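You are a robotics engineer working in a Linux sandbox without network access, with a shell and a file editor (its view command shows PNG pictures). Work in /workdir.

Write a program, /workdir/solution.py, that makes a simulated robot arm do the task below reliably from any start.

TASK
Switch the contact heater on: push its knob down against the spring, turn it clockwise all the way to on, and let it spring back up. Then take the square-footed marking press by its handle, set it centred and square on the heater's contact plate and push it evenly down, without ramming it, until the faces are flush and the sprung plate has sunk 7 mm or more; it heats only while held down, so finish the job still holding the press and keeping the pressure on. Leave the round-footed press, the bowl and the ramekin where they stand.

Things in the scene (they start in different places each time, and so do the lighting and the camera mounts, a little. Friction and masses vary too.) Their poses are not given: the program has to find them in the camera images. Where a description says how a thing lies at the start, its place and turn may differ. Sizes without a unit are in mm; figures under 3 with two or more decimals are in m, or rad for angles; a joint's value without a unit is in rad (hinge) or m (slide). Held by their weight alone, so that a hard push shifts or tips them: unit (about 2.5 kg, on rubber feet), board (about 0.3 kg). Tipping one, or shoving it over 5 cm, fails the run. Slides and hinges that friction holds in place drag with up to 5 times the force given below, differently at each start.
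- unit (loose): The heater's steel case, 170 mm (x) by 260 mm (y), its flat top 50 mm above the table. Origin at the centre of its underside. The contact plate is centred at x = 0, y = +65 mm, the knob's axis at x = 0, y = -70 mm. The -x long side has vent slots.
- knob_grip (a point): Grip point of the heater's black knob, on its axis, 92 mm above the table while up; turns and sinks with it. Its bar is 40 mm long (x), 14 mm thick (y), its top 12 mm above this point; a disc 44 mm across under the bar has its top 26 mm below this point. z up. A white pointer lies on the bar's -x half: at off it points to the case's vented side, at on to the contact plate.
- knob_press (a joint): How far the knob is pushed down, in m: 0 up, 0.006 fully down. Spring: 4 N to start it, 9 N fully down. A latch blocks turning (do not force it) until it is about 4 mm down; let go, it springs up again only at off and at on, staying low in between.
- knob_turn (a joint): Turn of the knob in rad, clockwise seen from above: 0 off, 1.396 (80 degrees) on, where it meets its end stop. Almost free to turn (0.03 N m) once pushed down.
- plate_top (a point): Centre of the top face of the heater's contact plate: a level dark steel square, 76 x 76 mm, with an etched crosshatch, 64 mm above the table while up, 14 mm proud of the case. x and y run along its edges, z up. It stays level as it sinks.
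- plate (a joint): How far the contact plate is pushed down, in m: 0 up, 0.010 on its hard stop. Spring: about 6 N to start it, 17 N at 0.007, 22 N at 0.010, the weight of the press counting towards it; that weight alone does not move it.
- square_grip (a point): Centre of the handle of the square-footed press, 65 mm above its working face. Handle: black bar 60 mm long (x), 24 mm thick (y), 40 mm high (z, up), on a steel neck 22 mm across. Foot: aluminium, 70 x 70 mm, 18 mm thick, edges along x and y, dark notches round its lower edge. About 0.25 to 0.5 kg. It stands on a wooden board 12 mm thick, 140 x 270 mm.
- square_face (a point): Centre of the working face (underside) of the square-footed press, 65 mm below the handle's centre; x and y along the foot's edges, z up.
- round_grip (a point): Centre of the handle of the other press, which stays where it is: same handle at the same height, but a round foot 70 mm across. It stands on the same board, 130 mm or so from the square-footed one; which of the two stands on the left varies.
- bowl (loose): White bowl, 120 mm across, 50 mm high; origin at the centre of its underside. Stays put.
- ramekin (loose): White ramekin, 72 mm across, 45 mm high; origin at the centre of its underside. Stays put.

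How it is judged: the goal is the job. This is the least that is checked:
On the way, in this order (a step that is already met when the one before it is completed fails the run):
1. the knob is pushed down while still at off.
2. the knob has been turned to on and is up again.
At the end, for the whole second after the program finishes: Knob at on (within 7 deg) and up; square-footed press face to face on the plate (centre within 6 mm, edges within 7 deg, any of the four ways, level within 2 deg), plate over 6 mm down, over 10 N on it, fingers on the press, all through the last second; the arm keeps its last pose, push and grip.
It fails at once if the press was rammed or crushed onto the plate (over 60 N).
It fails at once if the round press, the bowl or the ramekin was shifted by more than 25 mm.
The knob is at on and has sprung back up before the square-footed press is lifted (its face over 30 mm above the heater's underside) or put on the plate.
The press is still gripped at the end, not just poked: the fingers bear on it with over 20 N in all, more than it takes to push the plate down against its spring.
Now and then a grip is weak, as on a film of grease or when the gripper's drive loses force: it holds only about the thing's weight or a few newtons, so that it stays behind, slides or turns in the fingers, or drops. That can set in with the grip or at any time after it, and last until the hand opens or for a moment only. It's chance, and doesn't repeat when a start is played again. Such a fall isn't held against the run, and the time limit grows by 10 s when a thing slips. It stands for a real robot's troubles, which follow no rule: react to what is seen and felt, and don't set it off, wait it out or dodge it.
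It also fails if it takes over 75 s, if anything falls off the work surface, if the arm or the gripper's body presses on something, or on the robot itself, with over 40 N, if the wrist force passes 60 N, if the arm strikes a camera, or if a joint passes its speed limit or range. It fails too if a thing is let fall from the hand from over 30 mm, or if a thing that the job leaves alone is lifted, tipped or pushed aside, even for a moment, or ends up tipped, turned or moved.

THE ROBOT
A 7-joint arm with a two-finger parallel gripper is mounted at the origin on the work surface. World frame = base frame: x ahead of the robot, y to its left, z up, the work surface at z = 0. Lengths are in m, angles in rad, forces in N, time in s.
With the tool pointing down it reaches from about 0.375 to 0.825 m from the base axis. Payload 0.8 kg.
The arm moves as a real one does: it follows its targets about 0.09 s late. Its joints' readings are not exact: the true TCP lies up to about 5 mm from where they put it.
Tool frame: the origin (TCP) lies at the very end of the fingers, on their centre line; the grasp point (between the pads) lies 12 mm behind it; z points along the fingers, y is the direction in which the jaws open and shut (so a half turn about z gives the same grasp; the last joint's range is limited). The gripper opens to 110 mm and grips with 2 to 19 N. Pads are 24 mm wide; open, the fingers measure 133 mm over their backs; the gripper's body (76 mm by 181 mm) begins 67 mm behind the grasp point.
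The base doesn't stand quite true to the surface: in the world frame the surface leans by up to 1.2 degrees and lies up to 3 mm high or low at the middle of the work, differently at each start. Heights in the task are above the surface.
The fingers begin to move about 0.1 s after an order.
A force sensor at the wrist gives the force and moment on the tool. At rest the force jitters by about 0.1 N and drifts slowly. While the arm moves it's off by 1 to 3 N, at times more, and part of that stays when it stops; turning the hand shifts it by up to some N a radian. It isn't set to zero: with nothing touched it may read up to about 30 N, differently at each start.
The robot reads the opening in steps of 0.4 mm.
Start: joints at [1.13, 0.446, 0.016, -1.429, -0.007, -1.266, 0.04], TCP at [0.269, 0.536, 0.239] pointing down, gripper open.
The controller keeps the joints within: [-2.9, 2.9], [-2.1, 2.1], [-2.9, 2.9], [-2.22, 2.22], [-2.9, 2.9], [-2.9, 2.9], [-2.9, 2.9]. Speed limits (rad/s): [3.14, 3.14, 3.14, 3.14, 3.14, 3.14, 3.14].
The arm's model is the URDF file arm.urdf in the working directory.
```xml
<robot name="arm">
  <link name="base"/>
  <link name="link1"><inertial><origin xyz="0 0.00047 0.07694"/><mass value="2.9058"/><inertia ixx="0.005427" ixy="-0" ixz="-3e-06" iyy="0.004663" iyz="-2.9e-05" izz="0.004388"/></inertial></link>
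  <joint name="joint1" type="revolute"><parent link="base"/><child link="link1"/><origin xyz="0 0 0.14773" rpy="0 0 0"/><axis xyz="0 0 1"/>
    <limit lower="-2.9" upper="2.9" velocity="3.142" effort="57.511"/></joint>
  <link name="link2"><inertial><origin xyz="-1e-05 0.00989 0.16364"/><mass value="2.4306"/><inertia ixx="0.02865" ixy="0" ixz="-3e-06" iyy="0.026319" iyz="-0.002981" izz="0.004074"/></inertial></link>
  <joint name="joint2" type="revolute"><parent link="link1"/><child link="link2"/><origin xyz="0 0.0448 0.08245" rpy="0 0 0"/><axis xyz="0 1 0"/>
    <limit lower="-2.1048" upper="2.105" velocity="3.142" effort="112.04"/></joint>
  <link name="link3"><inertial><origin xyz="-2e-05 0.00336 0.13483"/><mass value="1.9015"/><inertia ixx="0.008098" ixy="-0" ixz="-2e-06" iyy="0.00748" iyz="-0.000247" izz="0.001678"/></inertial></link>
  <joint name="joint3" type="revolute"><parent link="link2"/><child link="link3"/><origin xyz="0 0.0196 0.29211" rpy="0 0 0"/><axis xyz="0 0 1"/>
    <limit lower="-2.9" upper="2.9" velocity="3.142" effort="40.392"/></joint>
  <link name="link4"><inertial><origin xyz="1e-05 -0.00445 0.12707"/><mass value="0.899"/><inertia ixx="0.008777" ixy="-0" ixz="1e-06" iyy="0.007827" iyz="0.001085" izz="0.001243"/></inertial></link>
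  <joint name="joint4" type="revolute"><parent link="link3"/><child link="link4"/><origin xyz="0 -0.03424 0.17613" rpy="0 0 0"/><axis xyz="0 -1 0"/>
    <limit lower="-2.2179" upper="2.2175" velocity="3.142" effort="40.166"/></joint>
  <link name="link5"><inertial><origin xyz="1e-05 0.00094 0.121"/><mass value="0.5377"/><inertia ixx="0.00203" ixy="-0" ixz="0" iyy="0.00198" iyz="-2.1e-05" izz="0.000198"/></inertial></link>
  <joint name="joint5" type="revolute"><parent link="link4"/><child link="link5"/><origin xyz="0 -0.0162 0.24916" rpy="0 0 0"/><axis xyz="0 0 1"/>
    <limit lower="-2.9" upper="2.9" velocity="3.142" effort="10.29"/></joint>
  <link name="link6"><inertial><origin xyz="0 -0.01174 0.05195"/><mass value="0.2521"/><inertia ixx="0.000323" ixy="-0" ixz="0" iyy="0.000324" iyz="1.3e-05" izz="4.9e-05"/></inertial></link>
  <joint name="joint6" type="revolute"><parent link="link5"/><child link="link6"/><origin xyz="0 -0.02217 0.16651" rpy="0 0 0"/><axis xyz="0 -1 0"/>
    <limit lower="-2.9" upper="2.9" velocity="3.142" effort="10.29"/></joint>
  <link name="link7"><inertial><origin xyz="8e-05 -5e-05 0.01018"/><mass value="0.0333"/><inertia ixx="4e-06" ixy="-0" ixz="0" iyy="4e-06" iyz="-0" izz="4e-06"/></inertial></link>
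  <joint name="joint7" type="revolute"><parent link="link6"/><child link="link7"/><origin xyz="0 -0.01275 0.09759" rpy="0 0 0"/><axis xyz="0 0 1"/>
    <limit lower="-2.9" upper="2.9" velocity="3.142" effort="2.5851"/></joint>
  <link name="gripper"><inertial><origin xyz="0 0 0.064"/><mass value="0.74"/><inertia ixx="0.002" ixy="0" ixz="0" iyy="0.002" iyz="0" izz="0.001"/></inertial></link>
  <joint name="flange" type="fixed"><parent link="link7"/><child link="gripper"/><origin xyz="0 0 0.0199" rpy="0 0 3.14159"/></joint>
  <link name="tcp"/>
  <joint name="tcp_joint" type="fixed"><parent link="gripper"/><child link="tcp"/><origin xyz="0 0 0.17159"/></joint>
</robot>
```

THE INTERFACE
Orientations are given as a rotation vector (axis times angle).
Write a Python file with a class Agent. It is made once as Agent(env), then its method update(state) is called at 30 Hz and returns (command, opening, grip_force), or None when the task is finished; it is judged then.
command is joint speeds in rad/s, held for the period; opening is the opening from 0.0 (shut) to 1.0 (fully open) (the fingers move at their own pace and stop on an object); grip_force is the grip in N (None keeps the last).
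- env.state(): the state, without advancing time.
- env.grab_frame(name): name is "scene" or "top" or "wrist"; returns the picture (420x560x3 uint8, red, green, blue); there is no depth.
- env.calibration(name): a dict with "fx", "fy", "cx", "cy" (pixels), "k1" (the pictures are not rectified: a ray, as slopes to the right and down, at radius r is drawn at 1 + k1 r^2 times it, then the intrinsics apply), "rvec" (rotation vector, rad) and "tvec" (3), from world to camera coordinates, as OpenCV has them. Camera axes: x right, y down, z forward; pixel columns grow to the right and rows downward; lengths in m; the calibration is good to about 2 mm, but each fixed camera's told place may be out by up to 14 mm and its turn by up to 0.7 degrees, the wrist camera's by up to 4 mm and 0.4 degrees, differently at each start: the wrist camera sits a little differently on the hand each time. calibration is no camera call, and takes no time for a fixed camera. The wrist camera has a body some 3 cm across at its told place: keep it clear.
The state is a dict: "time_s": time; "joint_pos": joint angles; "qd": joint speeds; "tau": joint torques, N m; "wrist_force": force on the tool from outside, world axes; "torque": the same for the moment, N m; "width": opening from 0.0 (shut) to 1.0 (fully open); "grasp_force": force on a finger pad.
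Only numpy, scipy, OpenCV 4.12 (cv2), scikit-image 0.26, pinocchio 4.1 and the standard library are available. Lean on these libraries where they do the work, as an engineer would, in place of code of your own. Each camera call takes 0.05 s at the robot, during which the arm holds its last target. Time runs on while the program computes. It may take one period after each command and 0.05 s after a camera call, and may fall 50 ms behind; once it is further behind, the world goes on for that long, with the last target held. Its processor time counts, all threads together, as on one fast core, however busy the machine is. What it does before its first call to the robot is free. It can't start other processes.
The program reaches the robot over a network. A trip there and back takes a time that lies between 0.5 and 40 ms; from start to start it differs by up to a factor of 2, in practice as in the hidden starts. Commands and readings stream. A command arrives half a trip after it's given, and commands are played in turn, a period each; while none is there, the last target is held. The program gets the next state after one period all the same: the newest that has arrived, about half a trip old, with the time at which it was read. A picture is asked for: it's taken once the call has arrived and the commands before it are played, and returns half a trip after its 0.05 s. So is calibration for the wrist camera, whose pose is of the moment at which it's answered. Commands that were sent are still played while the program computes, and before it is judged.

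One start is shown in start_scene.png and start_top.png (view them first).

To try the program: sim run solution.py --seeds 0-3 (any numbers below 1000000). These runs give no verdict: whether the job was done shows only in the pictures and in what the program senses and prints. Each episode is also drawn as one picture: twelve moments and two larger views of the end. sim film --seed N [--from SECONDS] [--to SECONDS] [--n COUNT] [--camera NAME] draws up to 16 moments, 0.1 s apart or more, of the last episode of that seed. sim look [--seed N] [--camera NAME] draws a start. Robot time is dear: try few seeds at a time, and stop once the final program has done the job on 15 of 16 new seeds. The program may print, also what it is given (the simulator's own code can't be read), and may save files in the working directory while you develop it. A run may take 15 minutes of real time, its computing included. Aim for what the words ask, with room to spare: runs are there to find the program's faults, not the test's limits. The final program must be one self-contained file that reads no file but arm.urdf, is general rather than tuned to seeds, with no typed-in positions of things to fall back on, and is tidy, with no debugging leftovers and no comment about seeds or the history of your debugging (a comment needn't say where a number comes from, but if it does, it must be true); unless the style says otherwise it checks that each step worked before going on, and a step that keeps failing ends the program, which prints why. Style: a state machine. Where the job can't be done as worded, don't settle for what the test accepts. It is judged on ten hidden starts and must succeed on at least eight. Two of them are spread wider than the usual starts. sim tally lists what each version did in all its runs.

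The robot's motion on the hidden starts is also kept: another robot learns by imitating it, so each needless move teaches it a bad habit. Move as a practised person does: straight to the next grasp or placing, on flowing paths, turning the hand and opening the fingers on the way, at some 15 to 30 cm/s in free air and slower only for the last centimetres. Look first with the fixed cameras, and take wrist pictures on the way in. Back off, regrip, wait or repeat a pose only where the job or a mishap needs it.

View /workdir/start_scene.png

View /workdir/start_top.png

```bash
cd /workdir; ls -la; sim --help; sim run --help; sim look --help; sim film --help; nproc; python -V
```

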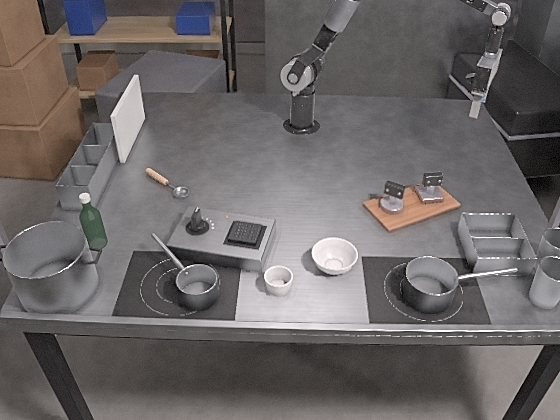

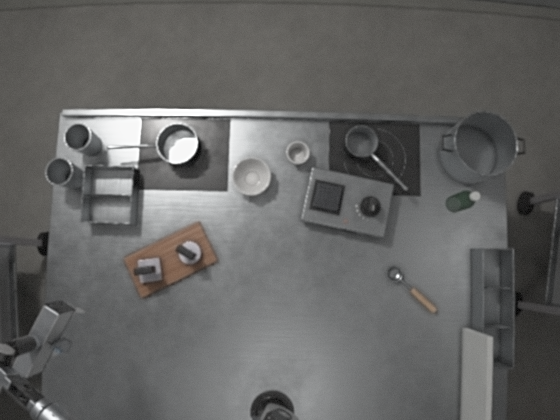

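```text
total 644
drwxr-xr-x  3 agent agent   4096 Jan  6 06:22 .
drwxr-xr-x 23 root  root    4096 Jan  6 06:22 ..
-rw-r--r--  1 agent agent   3439 Jan  1  1970 arm.urdf
drwxr-xr-x  2 agent agent   4096 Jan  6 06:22 pics
-rw-r--r--  1 agent agent 345305 Jan  1  1970 start_scene.png
-rw-r--r--  1 agent agent 294159 Jan  1  1970 start_top.png
usage: sim [-h] {run,look,film,tally} ...

positional arguments:
  {run,look,film,tally}

options:
  -h, --help            show this help message and exit
usage: sim run [-h] [--seeds SEEDS] [--film] program

positional arguments:
  program

options:
  -h, --help     show this help message and exit
  --seeds SEEDS
  --film
usage: sim look [-h] [--seed SEED] [--camera CAMERA]

options:
  -h, --help       show this help message and exit
  --seed SEED
  --camera CAMERA
usage: sim film [-h] [--seed SEED] [--from START] [--to STOP] [--n N]
                [--camera CAMERA]

options:
  -h, --help       show this help message and exit
  --seed SEED
  --from START
  --to STOP
  --n N
  --camera CAMERA
4
Python 3.13.15
```

```bash
cd /workdir; for s in 0 1 2 3; do for c in top scene wrist; do sim look --seed $s --camera $c; done; done; ls pics; cat arm.urdf | head -5; sim tally
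```

```text
picture: /workdir/pics/look_1.png
picture: /workdir/pics/look_2.png
picture: /workdir/pics/look_3.png
picture: /workdir/pics/look_4.png
picture: /workdir/pics/look_5.png
picture: /workdir/pics/look_6.png
picture: /workdir/pics/look_7.png
picture: /workdir/pics/look_8.png
picture: /workdir/pics/look_9.png
picture: /workdir/pics/look_10.png
picture: /workdir/pics/look_11.png
picture: /workdir/pics/look_12.png
look_1.png
look_10.png
look_11.png
look_12.png
look_2.png
look_3.png
look_4.png
look_5.png
look_6.png
look_7.png
look_8.png
look_9.png
<robot name="arm">
  <link name="base"/>
  <link name="link1"><inertial><origin xyz="0 0.00047 0.07694"/><mass value="2.9058"/><inertia ixx="0.005427" ixy="-0" ixz="-3e-06" iyy="0.004663" iyz="-2.9e-05" izz="0.004388"/></inertial></link>
  <joint name="joint1" type="revolute"><parent link="base"/><child link="link1"/><origin xyz="0 0 0.14773" rpy="0 0 0"/><axis xyz="0 0 1"/>
    <limit lower="-2.9" upper="2.9" velocity="3.142" effort="57.511"/></joint>
no runs yet
```

```bash
cd /workdir; python -c "
import cv2,numpy as np
ims=[cv2.imread(f'pics/look_{i}.png') for i in range(1,13)]
print([i.shape for i in ims])
cv2.imwrite('m.png',np.vstack([np.hstack(ims[3*i:3*i+3]) for i in range(4)]))"
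```

View /workdir/m.png

```text
[(420, 560, 3), (420, 560, 3), (420, 560, 3), (420, 560, 3), (420, 560, 3), (420, 560, 3), (420, 560, 3), (420, 560, 3), (420, 560, 3), (420, 560, 3), (420, 560, 3), (420, 560, 3)]
```

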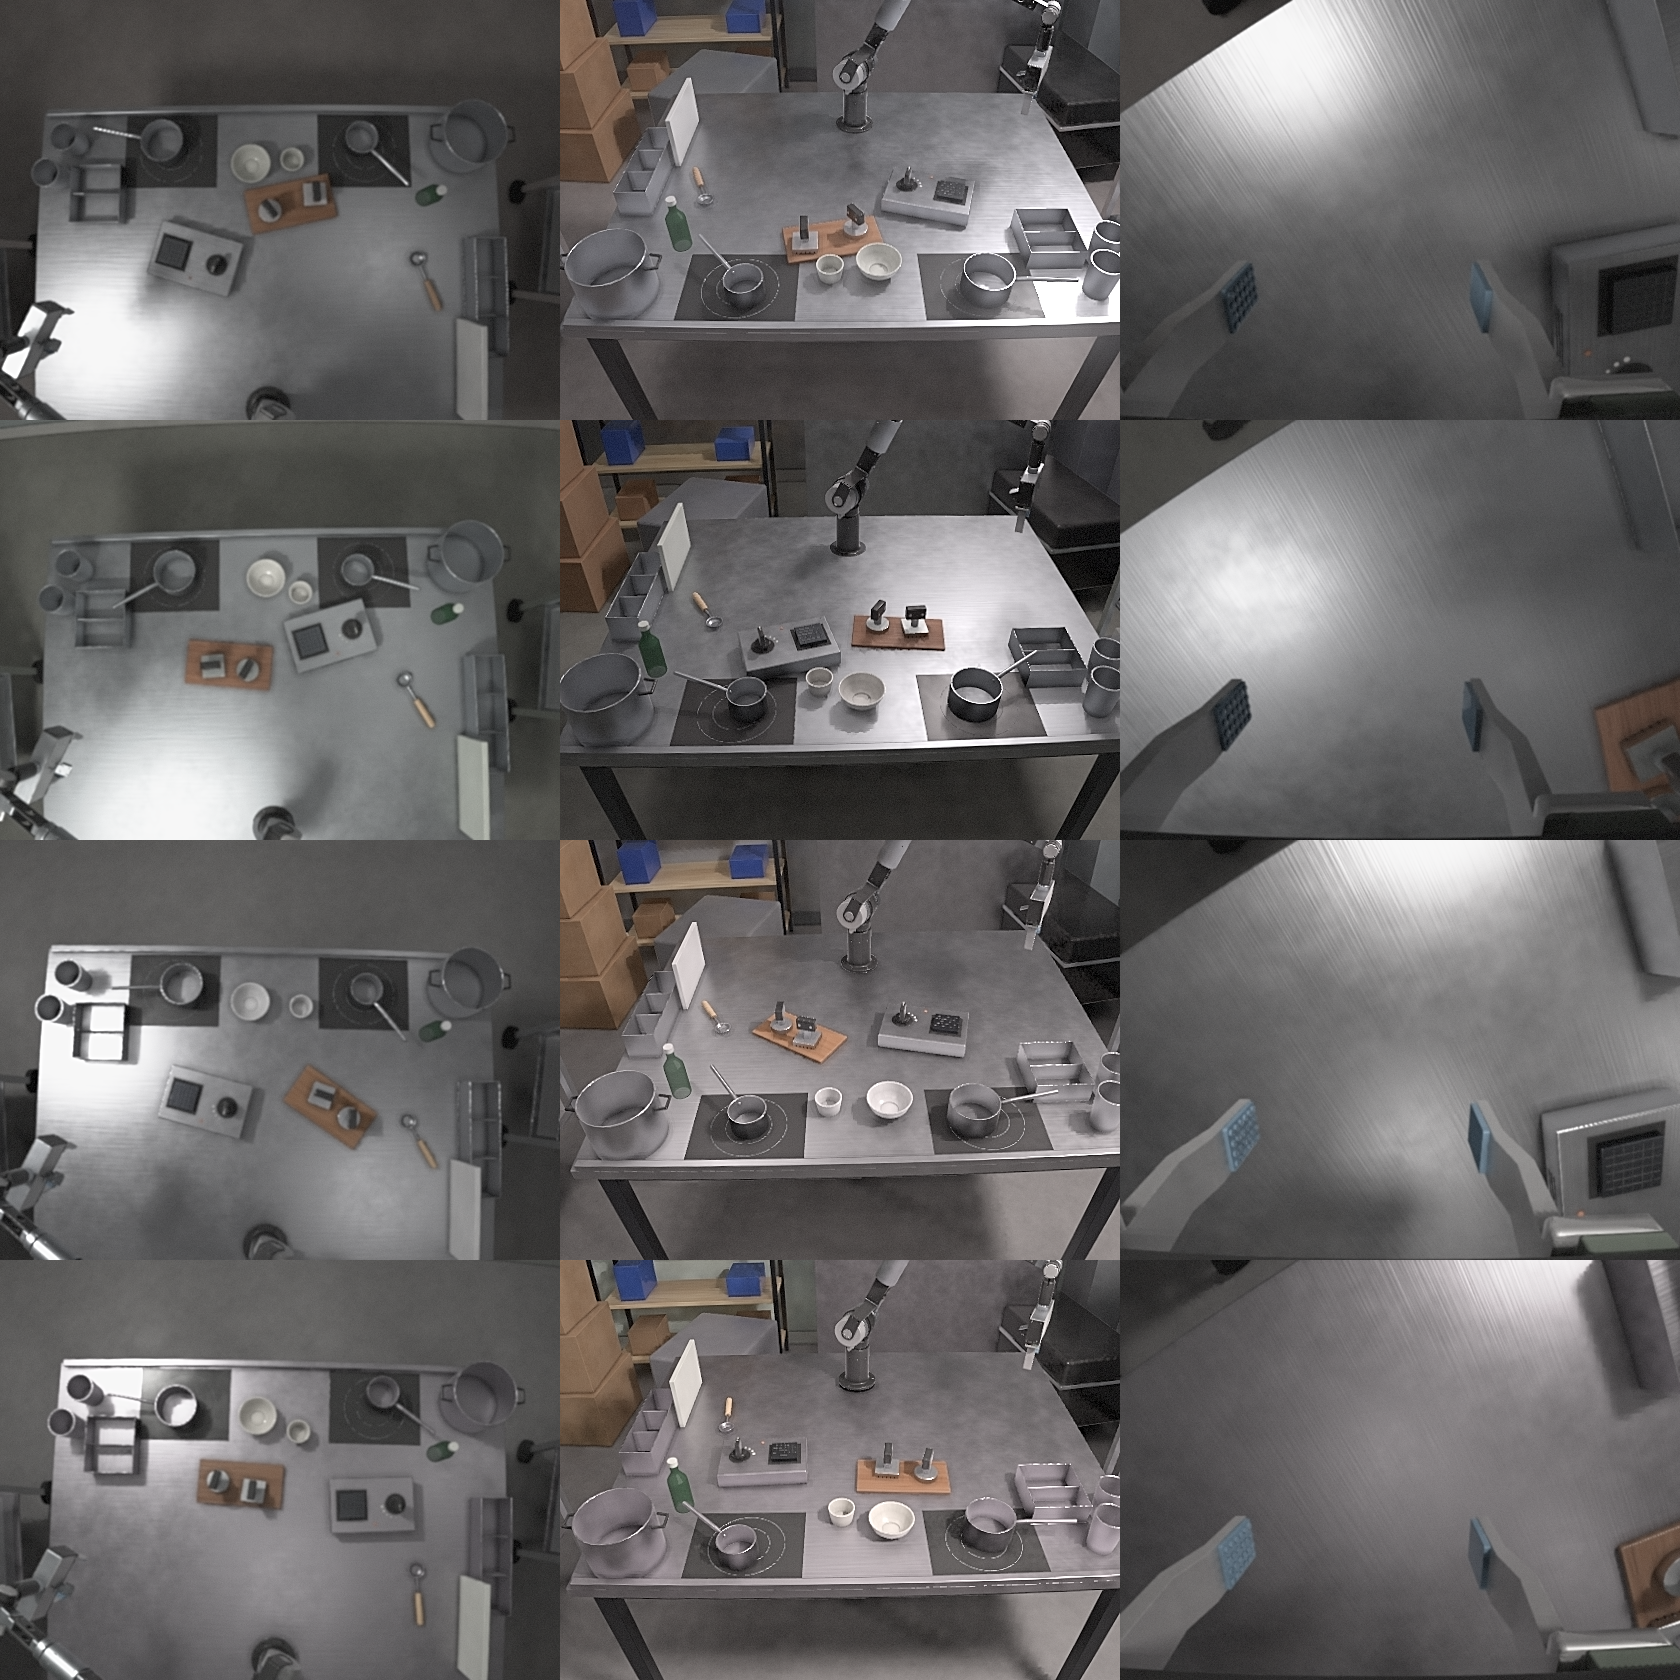

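```bash
cd /workdir; mkdir -p data; cat > cap.py <<'E'
import numpy as np, pickle, os, time
class Agent:
    def __init__(s, env):
        s.env=env
    def update(s, st):
        d={'state':st}
        for c in ('top','scene','wrist'):
            d[c]=(s.env.grab_frame(c), s.env.calibration(c))
            print(c,d[c][1])
        print(st, s.env.state()['time_s'])
        n=len(os.listdir('data'))
        pickle.dump(d,open(f'data/s_{time.time_ns()}.pkl','wb'))
        return None
E
time sim run cap.py --seeds 0-1; ls data pics
```

```text
seed 0: ran (1.45 s)
  peaks (forces smoothed over 0.04 s; joint_speed as a share of its limit): {'wrist_N': 0.06, 'joint_speed': 0.0}
  printed:
    top {'fx': 429.2088727993368, 'fy': 429.2088727993368, 'cx': 280.8054168101717, 'cy': 218.12245560322046, 'k1': -0.11075805381187319, 'rvec': array([ 2.15645524, -2.18573628,  0.08691182]), 'tvec': array([-0.03335799,  0.59308643,  1.29976567])}
    scene {'fx': 529.8849266948315, 'fy': 529.8849266948315, 'cx': 288.44230818888, 'cy': 208.1218954463565, 'k1': -0.12495060239456952, 'rvec': array([ 1.69575626,  1.68823237, -0.76772123]), 'tvec': array([ 0.01128252, -0.29354137,  1.98602496])}
    wrist {'fx': 330.9950816055864, 'fy': 330.9950816055864, 'cx': 279.00966241248096, 'cy': 211.13843824523465, 'k1': -0.0557593024648052, 'rvec': array([-2.76077065,  0.65440203,  0.10185388]), 'tvec': array([-0.02052328,  0.5323594 ,  0.58070482])}
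    {'time_s': 0.0, 'joint_pos': array([ 1.13017868,  0.44683109,  0.01572367, -1.4300872 , -0.006823  ,
           -1.26625743,  0.04045065]), 'qd': array([-2.64896297e-03, -1.03963957e-03, -2.50867633e-03,  2.60331140e-04,
            1.60045495e-03,  4.96018714e-03, -4.95507168e-05]), 'tau': array([ -0.09192499, -21.21560662,  -0.61207631,   6.90214604,
            -0.33696398,  -0.02211126,   0.02482135]), 'wrist_force': array([  6.56589632,  12.86139202, -21.55825165]), 'torque': array([ 0.2927826 , -0.3782001 , -0.13850214]), 'grasp_force': 0.0, 'width': 0.9998543335761109} 0.15
seed 1: ran (1.45 s)
  peaks (forces smoothed over 0.04 s; joint_speed as a share of its limit): {'wrist_N': 0.01, 'joint_speed': 0.0}
  printed:
    top {'fx': 429.2088727993368, 'fy': 429.2088727993368, 'cx': 280.8054168101717, 'cy': 218.12245560322046, 'k1': -0.11075805381187319, 'rvec': array([ 2.15418486, -2.19824817,  0.08319572]), 'tvec': array([-0.00414882,  0.5796168 ,  1.31791265])}
    scene {'fx': 529.8849266948315, 'fy': 529.8849266948315, 'cx': 288.44230818888, 'cy': 208.1218954463565, 'k1': -0.12495060239456952, 'rvec': array([ 1.69978831,  1.64955779, -0.78987656]), 'tvec': array([-0.00330056, -0.30709465,  1.96919377])}
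    wrist {'fx': 330.9950816055864, 'fy': 330.9950816055864, 'cx': 279.00966241248096, 'cy': 211.13843824523465, 'k1': -0.0557593024648052, 'rvec': array([-2.76077804,  0.65437155,  0.10186365]), 'tvec': array([-0.02052099,  0.53235649,  0.58070658])}
    {'time_s': 0.0, 'joint_pos': array([ 1.13022909,  0.44685366,  0.01568482, -1.43011393, -0.00680548,
           -1.26618497,  0.04038662]), 'qd': array([-0.00222604, -0.00019792,  0.00289965,  0.00250088,  0.00152446,
            0.00075886,  0.00160766]), 'tau': array([-2.97835880e-01, -1.67896093e+01, -6.51734300e-01,  9.01900408e+00,
           -3.28051107e-01,  1.40900345e-02,  2.42943245e-02]), 'wrist_force': array([  1.98206075, -12.08878352,  -5.55443637]), 'torque': array([-0.12495449,  0.0456218 , -0.16125431]), 'grasp_force': 0.0, 'width': 0.9998543335761109} 0.15
2 run
data:
s_1799216651701565225.pkl
s_1799216651806253037.pkl

pics:
look_1.png
look_10.png
look_11.png
look_12.png
look_2.png
look_3.png
look_4.png
look_5.png
look_6.png
look_7.png
look_8.png
look_9.png

real	0m7.095s
user	0m0.060s
sys	0m0.024s
```

```bash
cd /workdir; sed -i '/print/d' cap.py; sim run cap.py --seeds 2-15 >/dev/null; cat > t1.py <<'E'
import pickle,glob,numpy as np,cv2,pinocchio as pin
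np.set_printoptions(precision=4,suppress=True)
m=pin.buildModelFromUrdf('arm.urdf');dd=m.createData();f=m.getFrameId('tcp')
ims=[]
for p in sorted(glob.glob('data/s_*.pkl')):
    d=pickle.load(open(p,'rb'))
    pin.framesForwardKinematics(m,dd,d['state']['joint_pos']);T=dd.oMf[f].homogeneous
    o=[]
    for c in('top','scene','wrist'):
        k=d[c][1];R=cv2.Rodrigues(k['rvec'])[0];C=-R.T@k['tvec'];o.append(C)
    X=np.eye(4);X[:3,:3]=R.T;X[:3,3]=C
    print(*o,(np.linalg.inv(T)@X)[:3,3])
    ims.append(d['top'][0][90:370,60:500,::-1])
print(T,np.linalg.inv(T)@X)
cv2.imwrite('m.png',np.vstack([np.hstack(ims[4*i:4*i+4]) for i in range(4)]))
E
python t1.py
```

View /workdir/m.png

```text
[ 0.4741 -0.053   1.3471] [ 1.7129 -0.0598  1.0454] [0.3253 0.6025 0.3901] [ 0.0846  0.0208 -0.1524]
[ 0.4687 -0.023   1.3611] [ 1.7352 -0.0662  0.9782] [0.3253 0.6025 0.3901] [ 0.0846  0.0208 -0.1525]
[ 0.4598 -0.0304  1.3727] [ 1.7257 -0.0498  1.0245] [0.3254 0.6025 0.3901] [ 0.0846  0.0209 -0.1524]
[ 0.4495 -0.0355  1.3681] [ 1.7106 -0.0552  1.0434] [0.3254 0.6025 0.3901] [ 0.0846  0.0208 -0.1524]
[ 0.4649 -0.0339  1.3636] [ 1.7399 -0.0229  1.0189] [0.3253 0.6025 0.3901] [ 0.0845  0.0208 -0.1524]
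[ 0.4608 -0.0384  1.3484] [ 1.7231 -0.0729  1.0241] [0.3253 0.6025 0.3901] [ 0.0846  0.0208 -0.1524]
[ 0.4284 -0.06    1.3452] [ 1.6952 -0.0751  1.0107] [0.3254 0.6025 0.3901] [ 0.0846  0.0208 -0.1525]
[ 0.5033 -0.044   1.3609] [ 1.7308 -0.0508  1.0208] [0.3253 0.6025 0.3901] [ 0.0846  0.0208 -0.1524]
[ 0.4842 -0.0135  1.3684] [ 1.7287 -0.0296  0.9962] [0.3253 0.6025 0.3901] [ 0.0845  0.0209 -0.1524]
[ 0.4916 -0.0202  1.3622] [ 1.7574 -0.0425  0.9902] [0.3253 0.6025 0.3901] [ 0.0846  0.0208 -0.1524]
[ 0.4423 -0.0264  1.3694] [ 1.6979 -0.0229  1.0284] [0.3254 0.6025 0.3901] [ 0.0846  0.0208 -0.1525]
[ 0.5064 -0.052   1.3737] [ 1.7295 -0.0437  1.0113] [0.3253 0.6025 0.3901] [ 0.0845  0.0208 -0.1525]
[ 0.4479 -0.0065  1.3527] [ 1.7039 -0.0259  1.0475] [0.3254 0.6025 0.3901] [ 0.0846  0.0208 -0.1525]
[ 0.5005 -0.0346  1.3736] [ 1.7448 -0.0465  1.015 ] [0.3253 0.6025 0.39  ] [ 0.0846  0.0208 -0.1524]
[ 0.4573 -0.0451  1.3676] [ 1.7082 -0.087   1.0071] [0.3254 0.6025 0.3901] [ 0.0846  0.0208 -0.1524]
[ 0.4678 -0.0103  1.3598] [ 1.7196 -0.0443  1.0285] [0.3254 0.6025 0.3901] [ 0.0846  0.0208 -0.1524]
[[ 0.4484  0.8938 -0.0009  0.2688]
 [ 0.8938 -0.4484 -0.0012  0.536 ]
 [-0.0015 -0.0003 -1.      0.2377]
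 [ 0.      0.      0.      1.    ]] [[-0.0005 -0.9525 -0.3044  0.0846]
 [ 1.     -0.0007  0.0006  0.0208]
 [-0.0008 -0.3044  0.9525 -0.1524]
 [ 0.      0.      0.      1.    ]]
```

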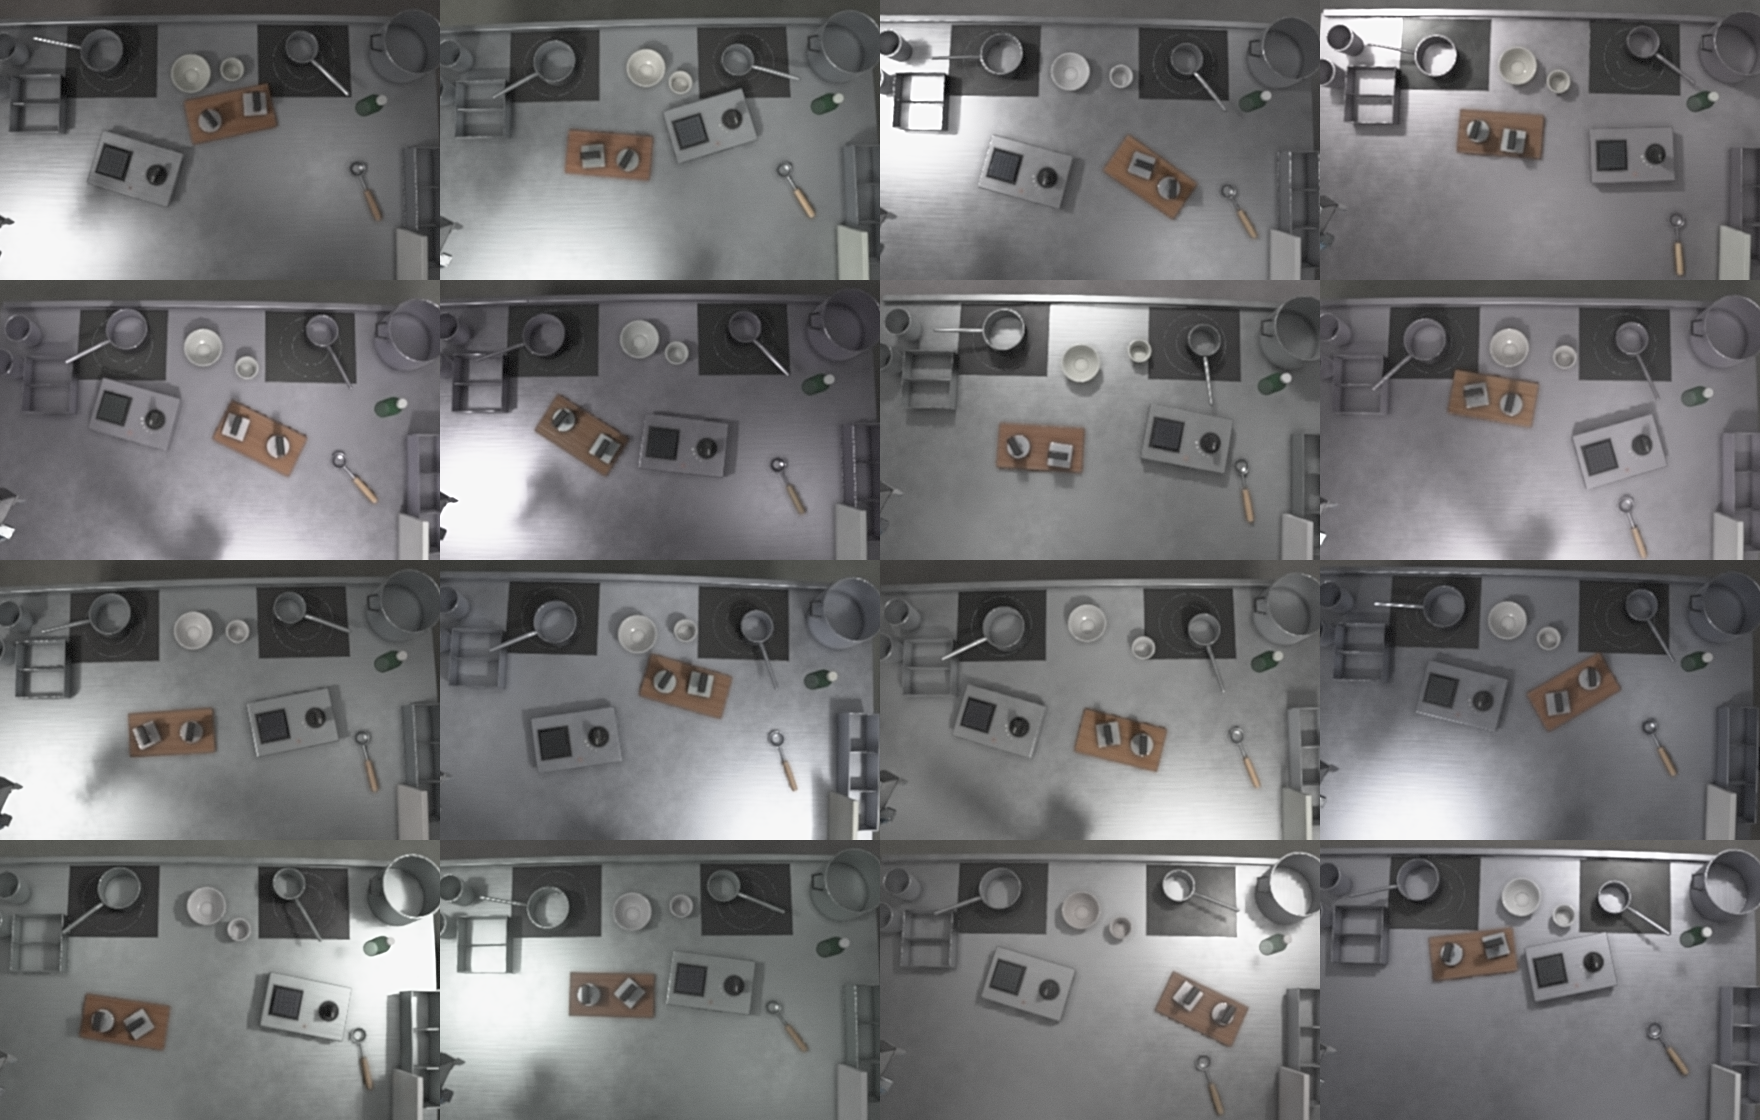

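```bash
cd /workdir; cat > t2.py <<'E'
import pickle,glob,numpy as np,cv2
ims=[]
for p in sorted(glob.glob('data/s_*.pkl')):
    d=pickle.load(open(p,'rb'))
    w=d['wrist'][0][:,:,::-1]
    ims.append(cv2.resize(np.hstack([w[240:340,85:155],w[240:340,330:400]]),None,fx=3,fy=3,interpolation=cv2.INTER_CUBIC))
cv2.imwrite('m.png',np.vstack([np.hstack(ims[4*i:4*i+4]) for i in range(4)]))
E
python t2.py
```

View /workdir/m.png

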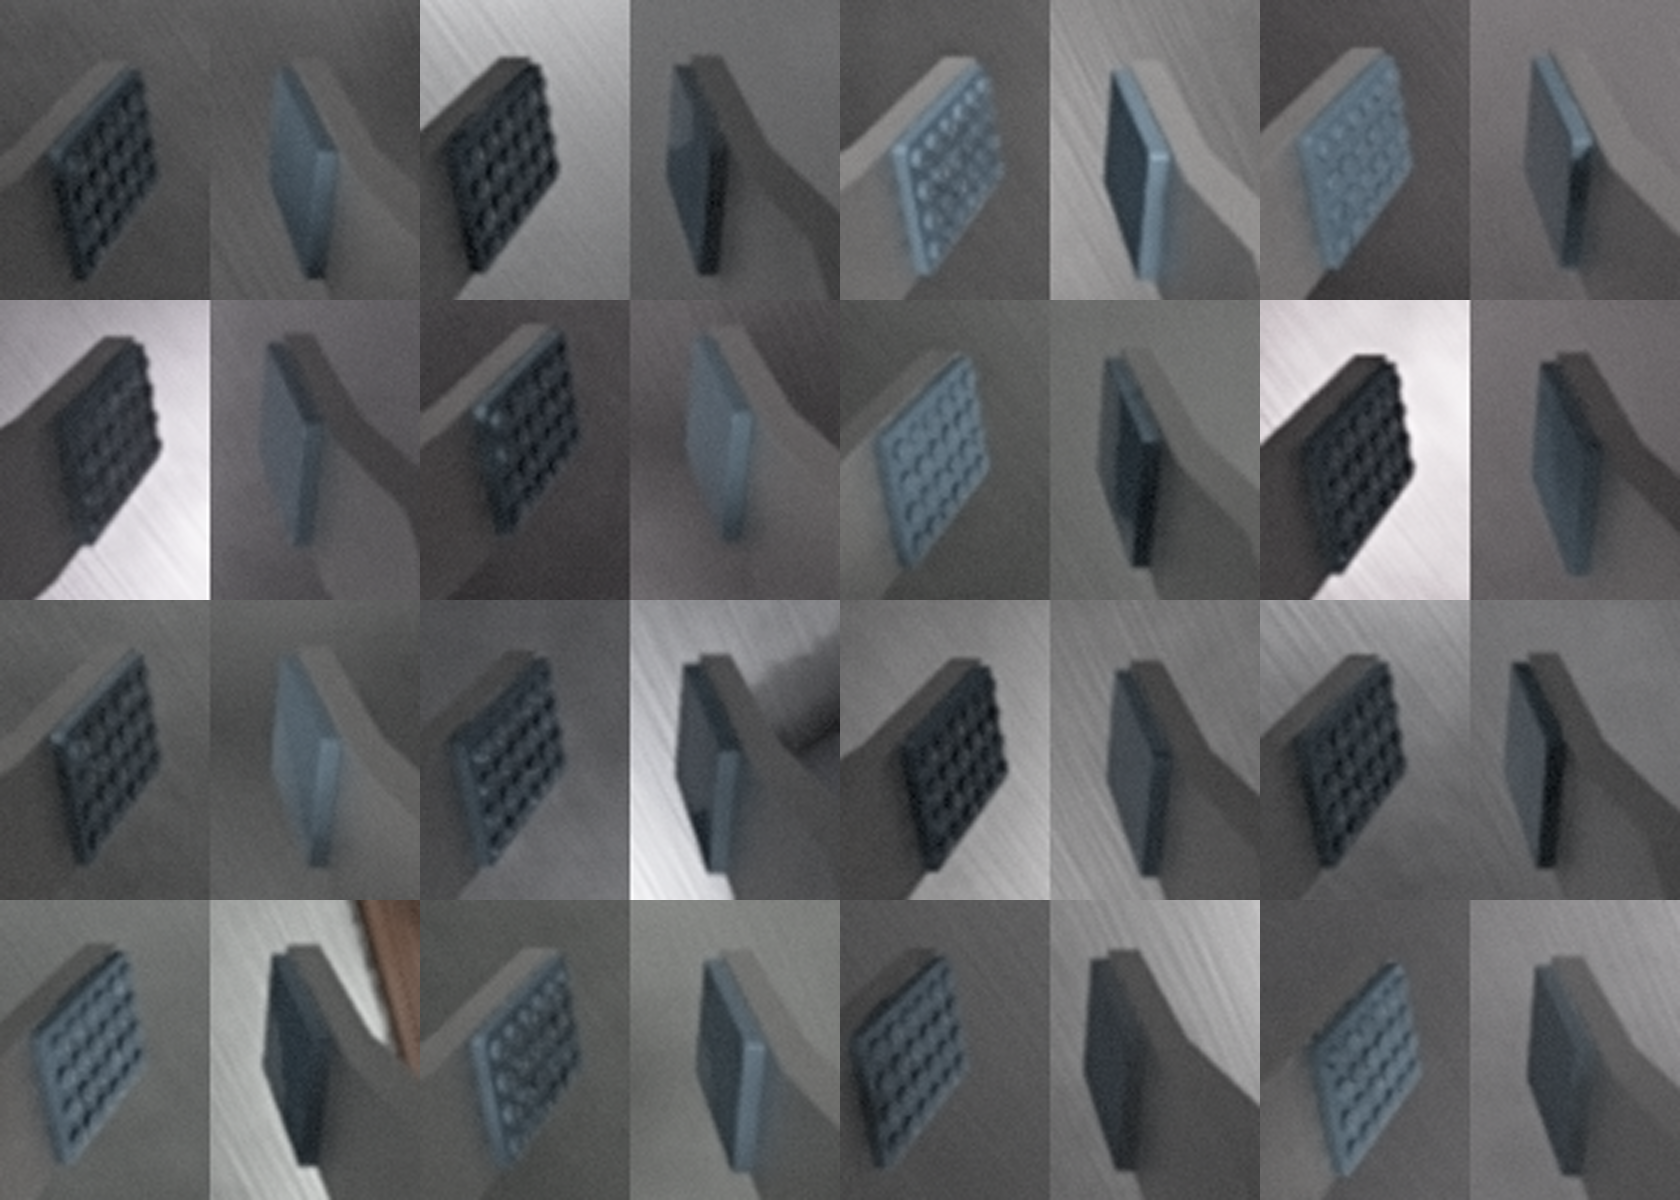

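```bash
cd /workdir; cat > t3.py <<'E'
import pickle,glob,numpy as np,cv2,itertools
ims=[]
X=np.array([[-0.0005,-0.9525,-0.3044,0.0846],[1,-0.0007,0.0006,0.0208],[-0.0008,-0.3044,0.9525,-0.1524],[0,0,0,1]])
for p in sorted(glob.glob('data/s_*.pkl')):
    d=pickle.load(open(p,'rb'));k=d['wrist'][1]
    w=cv2.GaussianBlur(d['wrist'][0].astype(np.float32),(0,0),0.8)
    c=(w[...,2]+w[...,1]-2*w[...,0])/(w.sum(2)+30)
    c-=np.median(c[240:340,85:400])
    w=cv2.cvtColor(np.clip(c*1000+60,0,255).astype(np.uint8),cv2.COLOR_GRAY2BGR)
    w=cv2.resize(w,None,fx=3,fy=3,interpolation=cv2.INTER_CUBIC)
    for s in(-1,1):
        P=np.array(list(itertools.product([-.012,.012],[s*.055,s*.059],[-.024,0])))
        Q=(P-X[:3,3])@X[:3,:3];u=Q[:,:2]/Q[:,2:];u*=1+k['k1']*(u**2).sum(1,keepdims=True);u=u*k['fx']+[k['cx'],k['cy']]
        cv2.polylines(w,[cv2.convexHull((u*3+1).astype(np.int32))],True,(0,0,255))
    ims.append(np.hstack([w[720:1020,255:465],w[720:1020,990:1200]]))
cv2.imwrite('m.png',np.vstack([np.hstack(ims[4*i:4*i+4]) for i in range(4)]))
E
python t3.py
```

View /workdir/m.png

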